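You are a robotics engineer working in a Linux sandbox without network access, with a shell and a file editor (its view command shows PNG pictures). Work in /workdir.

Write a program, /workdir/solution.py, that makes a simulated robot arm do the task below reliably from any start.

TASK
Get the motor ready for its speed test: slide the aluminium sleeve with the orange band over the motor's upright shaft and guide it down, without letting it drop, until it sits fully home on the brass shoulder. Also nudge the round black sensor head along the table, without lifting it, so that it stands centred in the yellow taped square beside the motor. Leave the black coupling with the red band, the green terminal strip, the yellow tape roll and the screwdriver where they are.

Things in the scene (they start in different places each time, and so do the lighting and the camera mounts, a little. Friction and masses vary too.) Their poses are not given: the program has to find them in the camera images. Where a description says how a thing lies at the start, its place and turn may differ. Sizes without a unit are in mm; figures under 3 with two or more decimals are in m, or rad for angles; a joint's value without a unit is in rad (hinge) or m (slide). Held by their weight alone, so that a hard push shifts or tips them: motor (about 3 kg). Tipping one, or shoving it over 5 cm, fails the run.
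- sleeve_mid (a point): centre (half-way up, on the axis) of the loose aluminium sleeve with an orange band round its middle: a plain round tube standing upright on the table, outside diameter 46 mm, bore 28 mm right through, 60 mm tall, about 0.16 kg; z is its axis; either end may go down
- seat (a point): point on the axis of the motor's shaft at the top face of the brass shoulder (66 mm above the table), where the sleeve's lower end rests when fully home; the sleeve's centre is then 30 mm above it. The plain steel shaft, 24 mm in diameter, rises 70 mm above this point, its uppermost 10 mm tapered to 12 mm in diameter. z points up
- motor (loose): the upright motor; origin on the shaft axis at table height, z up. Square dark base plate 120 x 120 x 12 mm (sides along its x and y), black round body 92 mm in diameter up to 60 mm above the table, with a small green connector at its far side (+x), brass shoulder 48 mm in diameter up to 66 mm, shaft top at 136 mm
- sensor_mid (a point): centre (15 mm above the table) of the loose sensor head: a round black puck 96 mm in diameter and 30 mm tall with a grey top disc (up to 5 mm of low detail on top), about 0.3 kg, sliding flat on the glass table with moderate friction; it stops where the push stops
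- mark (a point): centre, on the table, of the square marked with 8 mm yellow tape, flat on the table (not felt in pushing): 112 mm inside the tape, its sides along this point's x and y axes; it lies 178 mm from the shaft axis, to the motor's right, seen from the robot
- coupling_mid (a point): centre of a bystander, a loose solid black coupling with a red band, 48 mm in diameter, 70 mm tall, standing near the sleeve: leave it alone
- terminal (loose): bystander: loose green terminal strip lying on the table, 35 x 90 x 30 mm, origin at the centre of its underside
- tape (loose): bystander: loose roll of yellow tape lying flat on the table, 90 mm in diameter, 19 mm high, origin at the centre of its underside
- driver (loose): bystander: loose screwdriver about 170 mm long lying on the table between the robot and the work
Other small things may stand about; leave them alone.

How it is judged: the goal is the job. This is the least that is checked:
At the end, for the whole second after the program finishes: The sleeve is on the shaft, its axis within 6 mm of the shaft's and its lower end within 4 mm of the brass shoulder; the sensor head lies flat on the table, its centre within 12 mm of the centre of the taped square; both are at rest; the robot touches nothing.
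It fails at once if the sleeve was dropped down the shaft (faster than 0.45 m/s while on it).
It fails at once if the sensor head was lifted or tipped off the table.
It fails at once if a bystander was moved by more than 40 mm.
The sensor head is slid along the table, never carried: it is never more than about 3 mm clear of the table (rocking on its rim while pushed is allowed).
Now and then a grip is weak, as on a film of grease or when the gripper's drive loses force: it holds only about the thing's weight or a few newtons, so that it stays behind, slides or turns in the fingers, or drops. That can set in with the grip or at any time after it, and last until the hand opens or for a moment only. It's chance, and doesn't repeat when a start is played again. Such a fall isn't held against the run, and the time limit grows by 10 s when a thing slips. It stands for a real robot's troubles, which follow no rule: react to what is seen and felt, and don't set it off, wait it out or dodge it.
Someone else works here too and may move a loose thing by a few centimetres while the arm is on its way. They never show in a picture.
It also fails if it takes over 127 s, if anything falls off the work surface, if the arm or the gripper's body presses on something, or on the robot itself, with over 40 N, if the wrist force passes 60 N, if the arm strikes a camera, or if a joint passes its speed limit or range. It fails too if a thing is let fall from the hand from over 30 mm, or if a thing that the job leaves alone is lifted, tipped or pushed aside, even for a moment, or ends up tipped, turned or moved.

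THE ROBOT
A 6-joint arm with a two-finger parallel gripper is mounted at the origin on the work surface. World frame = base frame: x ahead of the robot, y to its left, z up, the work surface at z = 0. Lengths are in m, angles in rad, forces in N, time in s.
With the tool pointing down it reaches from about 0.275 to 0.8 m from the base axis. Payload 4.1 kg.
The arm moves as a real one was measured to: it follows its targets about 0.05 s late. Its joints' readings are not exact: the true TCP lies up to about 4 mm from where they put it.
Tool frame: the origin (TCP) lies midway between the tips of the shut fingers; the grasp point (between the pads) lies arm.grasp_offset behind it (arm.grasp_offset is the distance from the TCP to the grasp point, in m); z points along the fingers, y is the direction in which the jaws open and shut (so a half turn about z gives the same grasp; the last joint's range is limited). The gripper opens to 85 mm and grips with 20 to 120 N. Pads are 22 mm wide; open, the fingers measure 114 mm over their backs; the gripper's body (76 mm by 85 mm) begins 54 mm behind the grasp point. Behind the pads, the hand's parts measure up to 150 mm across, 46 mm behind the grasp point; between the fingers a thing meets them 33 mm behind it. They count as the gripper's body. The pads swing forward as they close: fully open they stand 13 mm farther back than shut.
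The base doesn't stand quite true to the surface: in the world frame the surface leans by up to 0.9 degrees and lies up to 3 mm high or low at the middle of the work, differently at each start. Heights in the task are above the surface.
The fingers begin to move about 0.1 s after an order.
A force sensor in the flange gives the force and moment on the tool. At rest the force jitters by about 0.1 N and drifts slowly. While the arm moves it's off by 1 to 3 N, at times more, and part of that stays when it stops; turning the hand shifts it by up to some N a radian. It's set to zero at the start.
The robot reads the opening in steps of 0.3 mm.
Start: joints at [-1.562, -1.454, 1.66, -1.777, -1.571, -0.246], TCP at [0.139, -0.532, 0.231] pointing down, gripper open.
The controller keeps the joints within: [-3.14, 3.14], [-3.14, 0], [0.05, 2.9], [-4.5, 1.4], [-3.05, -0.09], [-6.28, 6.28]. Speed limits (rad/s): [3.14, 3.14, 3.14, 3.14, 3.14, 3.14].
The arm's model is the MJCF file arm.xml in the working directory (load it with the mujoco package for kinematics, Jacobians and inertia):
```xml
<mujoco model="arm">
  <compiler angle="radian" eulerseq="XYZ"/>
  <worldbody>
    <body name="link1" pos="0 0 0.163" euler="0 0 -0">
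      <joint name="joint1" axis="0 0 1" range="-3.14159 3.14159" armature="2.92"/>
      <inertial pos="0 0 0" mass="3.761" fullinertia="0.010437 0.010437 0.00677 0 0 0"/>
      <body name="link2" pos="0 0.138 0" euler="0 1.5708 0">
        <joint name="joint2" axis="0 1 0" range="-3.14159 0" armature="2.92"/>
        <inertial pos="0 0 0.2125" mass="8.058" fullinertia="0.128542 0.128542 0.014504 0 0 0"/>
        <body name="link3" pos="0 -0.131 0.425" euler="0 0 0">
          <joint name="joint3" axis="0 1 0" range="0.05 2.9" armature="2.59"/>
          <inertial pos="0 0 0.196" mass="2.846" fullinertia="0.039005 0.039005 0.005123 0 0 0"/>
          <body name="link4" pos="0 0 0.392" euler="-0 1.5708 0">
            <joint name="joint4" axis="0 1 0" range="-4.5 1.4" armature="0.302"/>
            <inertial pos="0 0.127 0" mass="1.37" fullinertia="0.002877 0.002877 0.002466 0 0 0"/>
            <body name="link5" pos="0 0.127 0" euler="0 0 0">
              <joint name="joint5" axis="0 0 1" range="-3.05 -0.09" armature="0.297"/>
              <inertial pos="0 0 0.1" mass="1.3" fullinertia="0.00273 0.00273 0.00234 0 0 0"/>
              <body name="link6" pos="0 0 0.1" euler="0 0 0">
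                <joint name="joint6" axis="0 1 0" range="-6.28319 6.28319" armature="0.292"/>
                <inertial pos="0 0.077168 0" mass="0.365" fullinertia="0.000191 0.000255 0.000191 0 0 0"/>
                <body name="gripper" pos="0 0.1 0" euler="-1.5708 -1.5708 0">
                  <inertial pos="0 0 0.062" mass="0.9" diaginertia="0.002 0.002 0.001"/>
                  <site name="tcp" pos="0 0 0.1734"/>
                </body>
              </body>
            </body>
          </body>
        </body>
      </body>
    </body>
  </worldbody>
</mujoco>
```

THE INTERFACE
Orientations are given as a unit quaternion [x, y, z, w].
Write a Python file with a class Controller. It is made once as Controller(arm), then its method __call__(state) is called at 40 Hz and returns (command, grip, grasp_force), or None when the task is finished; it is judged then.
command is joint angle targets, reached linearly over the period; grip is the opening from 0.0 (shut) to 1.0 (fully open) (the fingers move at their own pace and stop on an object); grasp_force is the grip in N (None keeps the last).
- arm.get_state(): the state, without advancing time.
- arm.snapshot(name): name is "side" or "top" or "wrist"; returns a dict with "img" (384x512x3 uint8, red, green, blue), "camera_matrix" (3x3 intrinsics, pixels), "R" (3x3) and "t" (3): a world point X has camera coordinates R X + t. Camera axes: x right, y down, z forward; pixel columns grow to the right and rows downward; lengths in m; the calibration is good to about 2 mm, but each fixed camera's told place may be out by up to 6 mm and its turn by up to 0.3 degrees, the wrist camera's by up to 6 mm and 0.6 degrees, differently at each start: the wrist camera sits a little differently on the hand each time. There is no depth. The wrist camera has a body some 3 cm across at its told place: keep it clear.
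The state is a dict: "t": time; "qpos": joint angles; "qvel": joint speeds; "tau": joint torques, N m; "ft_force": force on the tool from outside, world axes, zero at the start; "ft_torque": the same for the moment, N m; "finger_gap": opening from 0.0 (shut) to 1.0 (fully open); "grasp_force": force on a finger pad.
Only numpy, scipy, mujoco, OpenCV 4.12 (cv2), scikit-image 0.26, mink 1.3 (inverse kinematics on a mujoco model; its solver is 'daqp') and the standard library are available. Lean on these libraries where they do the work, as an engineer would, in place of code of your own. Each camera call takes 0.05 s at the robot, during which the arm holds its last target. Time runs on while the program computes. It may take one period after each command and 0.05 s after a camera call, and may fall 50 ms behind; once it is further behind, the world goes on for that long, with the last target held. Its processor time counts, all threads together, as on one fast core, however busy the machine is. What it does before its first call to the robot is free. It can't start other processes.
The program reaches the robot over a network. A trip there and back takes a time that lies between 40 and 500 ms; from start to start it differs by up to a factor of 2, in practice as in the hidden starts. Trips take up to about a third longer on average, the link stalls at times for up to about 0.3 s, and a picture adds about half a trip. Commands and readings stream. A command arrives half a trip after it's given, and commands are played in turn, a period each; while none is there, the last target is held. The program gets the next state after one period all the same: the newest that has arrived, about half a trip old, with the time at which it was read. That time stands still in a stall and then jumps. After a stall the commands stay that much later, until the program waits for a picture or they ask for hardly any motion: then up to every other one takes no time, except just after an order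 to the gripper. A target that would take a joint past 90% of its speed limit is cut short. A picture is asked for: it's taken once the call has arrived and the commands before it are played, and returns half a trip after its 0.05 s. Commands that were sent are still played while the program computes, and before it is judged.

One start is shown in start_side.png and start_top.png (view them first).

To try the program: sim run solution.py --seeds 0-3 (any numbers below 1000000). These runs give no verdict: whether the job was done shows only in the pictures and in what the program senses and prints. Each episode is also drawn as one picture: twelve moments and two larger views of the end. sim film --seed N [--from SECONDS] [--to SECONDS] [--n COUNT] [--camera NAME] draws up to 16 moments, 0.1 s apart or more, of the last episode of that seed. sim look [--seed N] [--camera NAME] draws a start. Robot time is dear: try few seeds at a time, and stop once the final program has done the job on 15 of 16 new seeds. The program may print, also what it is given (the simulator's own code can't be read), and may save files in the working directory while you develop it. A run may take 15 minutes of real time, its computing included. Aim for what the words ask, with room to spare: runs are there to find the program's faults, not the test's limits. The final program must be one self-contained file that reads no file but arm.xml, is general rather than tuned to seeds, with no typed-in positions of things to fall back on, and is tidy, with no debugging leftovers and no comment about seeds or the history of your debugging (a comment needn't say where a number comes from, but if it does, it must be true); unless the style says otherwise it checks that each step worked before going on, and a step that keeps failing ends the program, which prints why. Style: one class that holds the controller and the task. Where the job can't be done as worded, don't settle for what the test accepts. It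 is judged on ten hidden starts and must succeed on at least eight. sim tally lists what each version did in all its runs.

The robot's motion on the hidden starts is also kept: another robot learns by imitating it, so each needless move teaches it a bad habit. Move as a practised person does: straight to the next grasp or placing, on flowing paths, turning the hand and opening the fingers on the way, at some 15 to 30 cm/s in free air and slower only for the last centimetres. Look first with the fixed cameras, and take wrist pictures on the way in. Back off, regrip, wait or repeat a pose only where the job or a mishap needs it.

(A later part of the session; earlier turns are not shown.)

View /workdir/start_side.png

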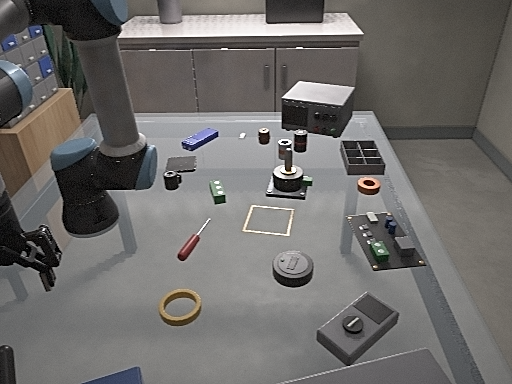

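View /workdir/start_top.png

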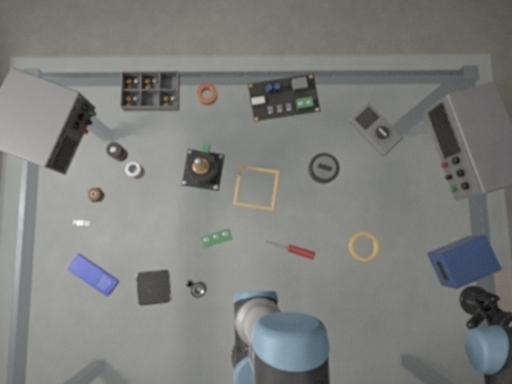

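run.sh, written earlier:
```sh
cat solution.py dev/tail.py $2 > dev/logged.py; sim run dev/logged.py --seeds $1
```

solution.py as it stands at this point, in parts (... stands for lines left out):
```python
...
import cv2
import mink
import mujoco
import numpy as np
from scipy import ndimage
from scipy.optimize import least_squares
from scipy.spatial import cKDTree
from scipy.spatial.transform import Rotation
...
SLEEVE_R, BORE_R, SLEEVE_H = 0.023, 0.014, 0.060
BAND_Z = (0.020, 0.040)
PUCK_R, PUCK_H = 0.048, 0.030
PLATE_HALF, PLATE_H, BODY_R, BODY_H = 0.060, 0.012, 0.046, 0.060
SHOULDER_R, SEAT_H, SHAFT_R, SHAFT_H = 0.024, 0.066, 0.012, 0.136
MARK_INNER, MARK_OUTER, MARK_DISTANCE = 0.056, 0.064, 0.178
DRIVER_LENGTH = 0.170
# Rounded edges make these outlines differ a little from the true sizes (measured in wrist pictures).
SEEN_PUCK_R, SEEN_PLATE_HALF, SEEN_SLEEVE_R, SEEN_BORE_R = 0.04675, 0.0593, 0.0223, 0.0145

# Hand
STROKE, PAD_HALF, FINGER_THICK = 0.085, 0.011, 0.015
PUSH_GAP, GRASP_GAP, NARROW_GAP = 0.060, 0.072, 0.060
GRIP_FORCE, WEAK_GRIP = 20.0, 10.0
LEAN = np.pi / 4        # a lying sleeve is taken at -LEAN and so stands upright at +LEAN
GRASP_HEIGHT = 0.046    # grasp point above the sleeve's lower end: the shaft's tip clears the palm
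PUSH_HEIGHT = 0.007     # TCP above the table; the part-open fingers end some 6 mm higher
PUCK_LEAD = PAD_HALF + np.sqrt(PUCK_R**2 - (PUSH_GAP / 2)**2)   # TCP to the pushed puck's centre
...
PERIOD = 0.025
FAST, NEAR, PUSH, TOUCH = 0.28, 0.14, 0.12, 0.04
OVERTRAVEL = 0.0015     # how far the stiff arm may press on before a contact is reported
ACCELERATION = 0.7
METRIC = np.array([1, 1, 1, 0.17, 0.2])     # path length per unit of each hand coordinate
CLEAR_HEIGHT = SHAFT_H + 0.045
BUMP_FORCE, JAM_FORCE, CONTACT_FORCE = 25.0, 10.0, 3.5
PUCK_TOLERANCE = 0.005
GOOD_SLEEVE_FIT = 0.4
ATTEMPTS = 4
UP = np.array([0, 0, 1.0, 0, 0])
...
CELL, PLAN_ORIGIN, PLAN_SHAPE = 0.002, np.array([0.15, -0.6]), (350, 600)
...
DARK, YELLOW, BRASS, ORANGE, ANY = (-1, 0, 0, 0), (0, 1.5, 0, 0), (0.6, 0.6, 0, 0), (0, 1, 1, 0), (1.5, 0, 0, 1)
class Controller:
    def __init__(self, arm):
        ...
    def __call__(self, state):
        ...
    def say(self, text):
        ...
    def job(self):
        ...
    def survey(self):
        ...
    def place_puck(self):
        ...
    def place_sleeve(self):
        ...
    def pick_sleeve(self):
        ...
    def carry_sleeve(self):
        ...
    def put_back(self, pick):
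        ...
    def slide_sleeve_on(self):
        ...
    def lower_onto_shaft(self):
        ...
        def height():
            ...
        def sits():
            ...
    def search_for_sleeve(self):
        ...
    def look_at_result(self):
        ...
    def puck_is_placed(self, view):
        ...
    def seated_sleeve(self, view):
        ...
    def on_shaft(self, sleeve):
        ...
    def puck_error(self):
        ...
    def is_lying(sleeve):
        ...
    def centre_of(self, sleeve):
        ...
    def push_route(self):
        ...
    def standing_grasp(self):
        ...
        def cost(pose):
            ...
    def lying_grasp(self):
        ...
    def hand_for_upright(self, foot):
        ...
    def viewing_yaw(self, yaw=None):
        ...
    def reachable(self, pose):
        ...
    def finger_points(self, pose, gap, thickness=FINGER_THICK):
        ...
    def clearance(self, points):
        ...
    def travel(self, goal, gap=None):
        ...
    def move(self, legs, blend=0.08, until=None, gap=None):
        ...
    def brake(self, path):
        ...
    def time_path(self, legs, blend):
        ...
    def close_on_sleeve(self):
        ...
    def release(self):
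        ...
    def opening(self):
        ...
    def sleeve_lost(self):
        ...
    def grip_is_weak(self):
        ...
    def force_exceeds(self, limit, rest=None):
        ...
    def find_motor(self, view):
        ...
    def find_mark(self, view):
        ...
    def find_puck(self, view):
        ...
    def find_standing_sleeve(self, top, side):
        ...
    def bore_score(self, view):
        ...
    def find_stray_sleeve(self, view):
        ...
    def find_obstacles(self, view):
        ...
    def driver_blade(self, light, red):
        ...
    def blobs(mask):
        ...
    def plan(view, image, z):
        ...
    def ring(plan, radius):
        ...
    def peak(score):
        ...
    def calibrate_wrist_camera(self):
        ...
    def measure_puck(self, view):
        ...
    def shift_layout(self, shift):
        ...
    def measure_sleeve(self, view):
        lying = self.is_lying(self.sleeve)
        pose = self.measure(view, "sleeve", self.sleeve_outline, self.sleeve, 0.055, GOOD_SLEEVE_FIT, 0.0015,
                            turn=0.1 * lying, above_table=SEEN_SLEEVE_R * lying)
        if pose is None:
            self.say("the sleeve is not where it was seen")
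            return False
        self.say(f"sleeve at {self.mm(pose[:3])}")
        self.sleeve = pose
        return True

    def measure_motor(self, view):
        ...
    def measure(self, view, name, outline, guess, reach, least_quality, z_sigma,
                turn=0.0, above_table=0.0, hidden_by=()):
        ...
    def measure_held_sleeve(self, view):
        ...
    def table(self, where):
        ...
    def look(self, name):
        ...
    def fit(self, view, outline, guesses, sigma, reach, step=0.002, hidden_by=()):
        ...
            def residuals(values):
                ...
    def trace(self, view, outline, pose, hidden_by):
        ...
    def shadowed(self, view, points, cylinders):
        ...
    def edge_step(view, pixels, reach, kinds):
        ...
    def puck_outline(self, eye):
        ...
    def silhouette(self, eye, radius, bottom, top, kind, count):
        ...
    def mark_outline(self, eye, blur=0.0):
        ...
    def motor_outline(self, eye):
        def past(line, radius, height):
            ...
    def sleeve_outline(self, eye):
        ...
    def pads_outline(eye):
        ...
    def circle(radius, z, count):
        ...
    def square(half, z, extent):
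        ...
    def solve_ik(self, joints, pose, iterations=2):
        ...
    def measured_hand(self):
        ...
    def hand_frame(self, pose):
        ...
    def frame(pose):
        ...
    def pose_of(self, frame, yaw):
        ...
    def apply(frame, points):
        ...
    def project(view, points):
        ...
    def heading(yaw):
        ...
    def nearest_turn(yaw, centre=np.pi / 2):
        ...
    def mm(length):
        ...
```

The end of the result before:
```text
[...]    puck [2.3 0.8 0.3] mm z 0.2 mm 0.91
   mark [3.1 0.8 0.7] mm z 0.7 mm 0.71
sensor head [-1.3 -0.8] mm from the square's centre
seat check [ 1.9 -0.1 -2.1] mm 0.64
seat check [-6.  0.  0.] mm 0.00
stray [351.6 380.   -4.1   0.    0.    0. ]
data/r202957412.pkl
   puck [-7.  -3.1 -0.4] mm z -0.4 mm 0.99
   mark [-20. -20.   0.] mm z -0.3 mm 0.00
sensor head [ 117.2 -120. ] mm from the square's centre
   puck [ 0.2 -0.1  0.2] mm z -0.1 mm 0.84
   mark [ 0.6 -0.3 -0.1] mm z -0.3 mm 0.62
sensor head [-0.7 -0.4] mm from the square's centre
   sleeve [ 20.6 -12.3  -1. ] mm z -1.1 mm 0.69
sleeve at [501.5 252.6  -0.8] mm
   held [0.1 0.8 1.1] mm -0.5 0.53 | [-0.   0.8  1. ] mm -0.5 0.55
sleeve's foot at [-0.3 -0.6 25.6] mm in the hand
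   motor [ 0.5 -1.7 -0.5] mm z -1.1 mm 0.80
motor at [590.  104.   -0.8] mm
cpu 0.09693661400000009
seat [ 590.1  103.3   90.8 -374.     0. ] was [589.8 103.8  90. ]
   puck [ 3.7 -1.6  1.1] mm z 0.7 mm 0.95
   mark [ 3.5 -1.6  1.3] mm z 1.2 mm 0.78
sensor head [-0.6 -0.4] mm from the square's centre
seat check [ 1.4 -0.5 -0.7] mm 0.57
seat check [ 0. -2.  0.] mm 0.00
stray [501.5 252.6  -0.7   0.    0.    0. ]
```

```bash
cd /workdir; sed -i 's/0.0593, 0.0223, 0.0145/0.0593, 0.0220, 0.0143/; s/GOOD_SLEEVE_FIT, 0.0015,/GOOD_SLEEVE_FIT, 0.0025,/' solution.py; sh dev/run.sh 3-8
```

```text
seed 3: ran (20.88 s, 0.53 s of it while the program computed)
  peaks (forces smoothed over 0.04 s; joint_speed as a share of its limit): {'wrist_N': 17.95, 'joint_speed': 0.36}; upsets: ['sleeve was moved 25 mm at 9.7 s']
  printed:
      1.5 s  motor [570.2  72. ] mm, square [ 547.5 -104.3] mm, sensor head [ 522.2 -153.4] mm, sleeve [630. 318.] mm
      5.2 s     puck [-1.5  2.  -1. ] mm z -1.0 mm 1.00
      5.2 s     mark [-1.4  1.2 -0. ] mm z -0.9 mm 0.27
      5.2 s  sensor head [-25.3 -49.1] mm from the square's centre
      7.4 s     puck [ 0.4 -0.2  0. ] mm z -0.9 mm 0.88
      7.4 s     mark [ 1.  -0.8 -0.1] mm z -1.0 mm 0.61
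      7.4 s  sensor head [-0.5  0.6] mm from the square's centre
     11.2 s     sleeve [-13.1  25.7   1.8] mm z 1.2 mm 0.74
     11.2 s  sleeve at [6.152e+02 3.457e+02 5.000e-01] mm
     12.8 s  fingers closed at 46.0 mm with 22 N
     15.4 s     held [0.4 0.1 0.7] mm 0.1 0.64 | [0.4 0.  0.7] mm 0.0 0.64
     15.4 s  sleeve's foot at [ 0.3 -0.1 27. ] mm in the hand
     15.4 s     motor [ 1.3 -0.6 -1.8] mm z -2.1 mm 0.62
     15.4 s  motor at [570.1  73.4  -0.8] mm
     17.7 s  shoulder felt 2.5 mm from the expected height
     19.3 s     puck [ 1.8 -0.5 -1.8] mm z -2.8 mm 0.74
     19.3 s     mark [1.9 0.7 1. ] mm z -0.4 mm 0.57
     19.3 s  sensor head [-0.3  0.5] mm from the square's centre
     19.3 s  seat check [0.7 0.3 0.8] mm 0.57
     19.3 s  done: sleeve seated, sensor head centred
    data/r206277435.pkl
seed 4: ran (23.2 s, 0.56 s of it while the program computed)
  peaks (forces smoothed over 0.04 s; joint_speed as a share of its limit): {'wrist_N': 9.89, 'joint_speed': 0.47}
  printed:
      1.1 s  motor [606.   82.8] mm, square [539.  -81.9] mm, sensor head [ 649.1 -239.7] mm, sleeve [382. 386.] mm
      5.7 s     puck [ 5.5 -2.4  3.9] mm z 3.9 mm 0.99
      5.7 s     mark [-20. -20.   0.] mm z 3.5 mm 0.00
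      5.7 s  sensor head [ 110.1 -157.7] mm from the square's centre
      8.8 s     puck [ 0.2 -0.1  0.3] mm z 3.8 mm 0.84
      8.8 s     mark [-0.8 -0.2 -0. ] mm z 3.7 mm 0.65
      8.8 s  sensor head [0.9 0.1] mm from the square's centre
     13.0 s     sleeve [ 3.8 -0.8 -0.9] mm z 1.6 mm 0.61
     13.0 s  sleeve at [391.3 382.7   2.1] mm
     14.4 s  fingers closed at 44.9 mm with 23 N
     17.2 s     held [-0.2  0.5 -0.4] mm 0.1 0.59 | [-0.3  0.5 -0.4] mm 0.1 0.59
     17.2 s  sleeve's foot at [-0.2 -0.4 27.5] mm in the hand
     17.2 s     motor [-0.6  0.6 -3.7] mm z -0.6 mm 0.72
     17.2 s  motor at [611.1  81.2   1.7] mm
     20.2 s  shoulder felt -0.6 mm from the expected height
     21.7 s     puck [ 2.5 -0.5 -0.2] mm z 3.0 mm 0.64
     21.7 s     mark [3.  0.5 0.9] mm z 4.1 mm 0.51
     21.7 s  sensor head [ 0.6 -0.5] mm from the square's centre
     21.7 s  seat check [ 1.3 -0.1  1.4] mm 0.56
     21.7 s  done: sleeve seated, sensor head centred
    data/r206317380.pkl
seed 5: ran (31.06 s, 0.73 s of it while the program computed)
  peaks (forces smoothed over 0.04 s; joint_speed as a share of its limit): {'wrist_N': 13.93, 'joint_speed': 0.43}
  printed:
      1.9 s  motor [539.5 137.4] mm, square [489.6 -32.7] mm, sensor head [ 459.  -326.8] mm, sleeve [628. 256.] mm
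      5.7 s     puck [ 2.3 -5.  -3.7] mm z -3.7 mm 1.00
      5.7 s     mark [-20. -20.   0.] mm z -2.9 mm 0.00
      5.7 s  sensor head [ -30.6 -294.2] mm from the square's centre
     10.0 s     puck [ 0.  -0.2  2.3] mm z -0.6 mm 0.82
     10.0 s     mark [-0.7  2.3  0.4] mm z -0.5 mm 0.49
     10.0 s  sensor head [ 0.7 -2.5] mm from the square's centre
     13.7 s     sleeve [-1.  -3.9 -1.2] mm z 0.3 mm 0.67
     13.7 s  sleeve at [629.6 247.2   1.1] mm
     15.3 s  fingers closed at 45.7 mm with 21 N
     15.6 s  the grip gave way (5.4 N on the pad)
     16.3 s     held [-1.1  0.3 -3.8] mm -0.0 0.66 | [-1.1  0.3 -4. ] mm -0.1 0.66
     16.3 s  sleeve's foot at [-0.4 -0.1 29.2] mm in the hand
     19.0 s  seat check [ 6. -2.  0.] mm 0.00
     19.0 s  sleeve found upright at [628.9 246.6   1.1] mm
     20.1 s     sleeve [-0.2  0.  -1. ] mm z 0.1 mm 0.72
     20.1 s  sleeve at [628.9 246.6   0.9] mm
     21.7 s  fingers closed at 44.3 mm with 21 N
     23.9 s     held [-1.   0.5  0.5] mm 0.6 0.59 | [-0.8  0.5  0.5] mm 0.4 0.54
     23.9 s  sleeve's foot at [-0.7 -0.4 27. ] mm in the hand
     23.9 s     motor [-0.3  2.7 -0.5] mm z -0.3 mm 0.72
     23.9 s  motor at [5.415e+02 1.351e+02 1.000e-01] mm
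     27.6 s  shoulder felt -0.5 mm from the expected height
     29.5 s     puck [ 3.2 -1.9 -1.6] mm z -2.7 mm 0.65
     29.5 s     mark [ 3.3 -1.1  0.7] mm z -0.7 mm 0.50
     29.5 s  sensor head [ 0.9 -2.3] mm from the square's centre
     29.5 s  seat check [ 1.7 -1.   2.2] mm 0.62
     29.5 s  done: sleeve seated, sensor head centred
    data/r206450615.pkl
seed 6: ran (24.94 s, 0.53 s of it while the program computed)
  peaks (forces smoothed over 0.04 s; joint_speed as a share of its limit): {'wrist_N': 11.67, 'joint_speed': 0.45}
  printed:
      2.2 s  motor [566.1 142.8] mm, square [525.3 -30.8] mm, sensor head [ 545.  -138.6] mm, sleeve [516. 354.] mm
      6.5 s     puck [-0.2 -0.   2.7] mm z 2.7 mm 0.99
      6.5 s     mark [ 0.2 -1.4 -0.7] mm z 1.8 mm 0.19
      6.5 s  sensor head [  19.7 -107.8] mm from the square's centre
      9.3 s     puck [-0.1 -0.2  0.2] mm z 2.7 mm 0.86
      9.3 s     mark [ 1.6 -0.6 -0.3] mm z 2.4 mm 0.53
      9.3 s  sensor head [-1.7  0.5] mm from the square's centre
     13.4 s     sleeve [ 3.7 -4.9 -0. ] mm z 1.8 mm 0.75
     13.4 s  sleeve at [519.5 349.1   1.8] mm
     15.0 s  fingers closed at 44.6 mm with 23 N
     17.6 s     held [0.1 0.4 1.5] mm 0.3 0.54 | [0.2 0.4 1.5] mm 0.2 0.54
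     17.6 s  sleeve's foot at [-0.1 -0.3 26.6] mm in the hand
     17.6 s     motor [ 3.5 -0.5 -0.9] mm z 1.3 mm 0.84
     17.6 s  motor at [569.6 142.2   1.9] mm
     21.4 s  shoulder felt -0.4 mm from the expected height
     23.4 s     puck [ 2.9 -0.2 -1. ] mm z 1.4 mm 0.69
     23.4 s     mark [ 3.4  0.4 -0.1] mm z 2.1 mm 0.54
     23.4 s  sensor head [-2.1  0.3] mm from the square's centre
     23.4 s  seat check [0.7 0.3 0.1] mm 0.64
     23.4 s  done: sleeve seated, sensor head centred
    data/r206328480.pkl
seed 7: ran (23.08 s, 0.53 s of it while the program computed)
  peaks (forces smoothed over 0.04 s; joint_speed as a share of its limit): {'wrist_N': 13.97, 'joint_speed': 0.46}
  printed:
      1.2 s  motor [524.6  71.2] mm, square [471.3 -98.1] mm, sensor head [ 554.7 -277.3] mm, sleeve [478. 382.] mm
      5.3 s     puck [-0.  -2.  -0.2] mm z -0.2 mm 1.00
      5.3 s     mark [-20. -20.   0.] mm z -0.2 mm 0.00
      5.3 s  sensor head [  83.4 -179.1] mm from the square's centre
      8.5 s     puck [-0.1 -0.1  0.8] mm z 0.6 mm 0.89
      8.5 s     mark [1.1 0.9 0.1] mm z 0.5 mm 0.60
      8.5 s  sensor head [-1.2 -1. ] mm from the square's centre
     12.9 s     sleeve [ 6.4 -4.   3.2] mm z 4.3 mm 0.67
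     12.9 s  sleeve at [484.  376.1   2.8] mm
     14.3 s  fingers closed at 46.0 mm with 20 N
     16.9 s     held [1.1 0.5 2.2] mm -0.4 0.55 | [-11.7   1.9   2.8] mm 12.8 0.38
     16.9 s  sleeve's foot at [ 0.1 -0.7 26.2] mm in the hand
     16.9 s     motor [ 1.6  0.6 -1. ] mm z 0.5 mm 0.74
     16.9 s  motor at [526.2  69.7   1.2] mm
     20.0 s  shoulder felt -0.8 mm from the expected height
     21.6 s     puck [ 2.9 -1.3 -0.2] mm z 0.3 mm 0.68
     21.6 s     mark [ 2.4 -0.9  0.6] mm z 1.1 mm 0.52
     21.6 s  sensor head [-0.6 -1.1] mm from the square's centre
     21.6 s  seat check [ 1.2 -0.8  2. ] mm 0.63
     21.6 s  done: sleeve seated, sensor head centred
    data/r206499863.pkl
seed 8: ran (23.55 s, 0.53 s of it while the program computed)
  peaks (forces smoothed over 0.04 s; joint_speed as a share of its limit): {'wrist_N': 18.4, 'joint_speed': 0.43}; upsets: ['sleeve was moved 16 mm at 12.0 s']
  printed:
      1.4 s  motor [494.7 108.7] mm, square [489.2 -69.4] mm, sensor head [ 486.7 -293.2] mm, sleeve [596. 326.] mm
      5.3 s     puck [-0.7  1.2  1.8] mm z 1.8 mm 1.00
      5.3 s     mark [-20. -20.   0.] mm z 1.6 mm 0.00
      5.3 s  sensor head [  -2.5 -223.8] mm from the square's centre
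      8.8 s     puck [-0.  -0.  -0.6] mm z 1.0 mm 0.90
      8.8 s     mark [ 0.5 -0.8 -0.4] mm z 0.6 mm 0.59
      8.8 s  sensor head [-0.5  0.8] mm from the square's centre
     12.8 s     sleeve [11.7 15.2 -1.1] mm z -1.4 mm 0.67
     12.8 s  sleeve at [607.1 342.4  -0.8] mm
     14.3 s  fingers closed at 44.9 mm with 21 N
     16.9 s     held [-0.3  0.5 -0.5] mm 0.1 0.61 | [-0.3  0.5 -0.5] mm 0.1 0.62
     16.9 s  sleeve's foot at [-0.1 -0.5 27.5] mm in the hand
     16.9 s     motor [ 1.2 -1.9  0.3] mm z 0.4 mm 0.69
     16.9 s  motor at [4.951e+02 1.081e+02 2.000e-01] mm
     20.3 s  shoulder felt -0.7 mm from the expected height
     22.0 s     puck [ 3.5 -1.   1.2] mm z 2.1 mm 0.99
     22.0 s     mark [ 3.4 -0.1  2.8] mm z 4.0 mm 0.71
     22.0 s  sensor head [-0.4  0.2] mm from the square's centre
     22.0 s  seat check [ 0.9 -0.3  0. ] mm 0.58
     22.0 s  done: sleeve seated, sensor head centred
    data/r206557704.pkl
seed 3 drawn, picture: /workdir/pics/film_25_3.png
seed 4 drawn, picture: /workdir/pics/film_25_4.png
seed 5 drawn, picture: /workdir/pics/film_25_5.png
seed 6 drawn, picture: /workdir/pics/film_25_6.png
seed 7 drawn, picture: /workdir/pics/film_25_7.png
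seed 8 drawn, picture: /workdir/pics/film_25_8.png
6 run
```

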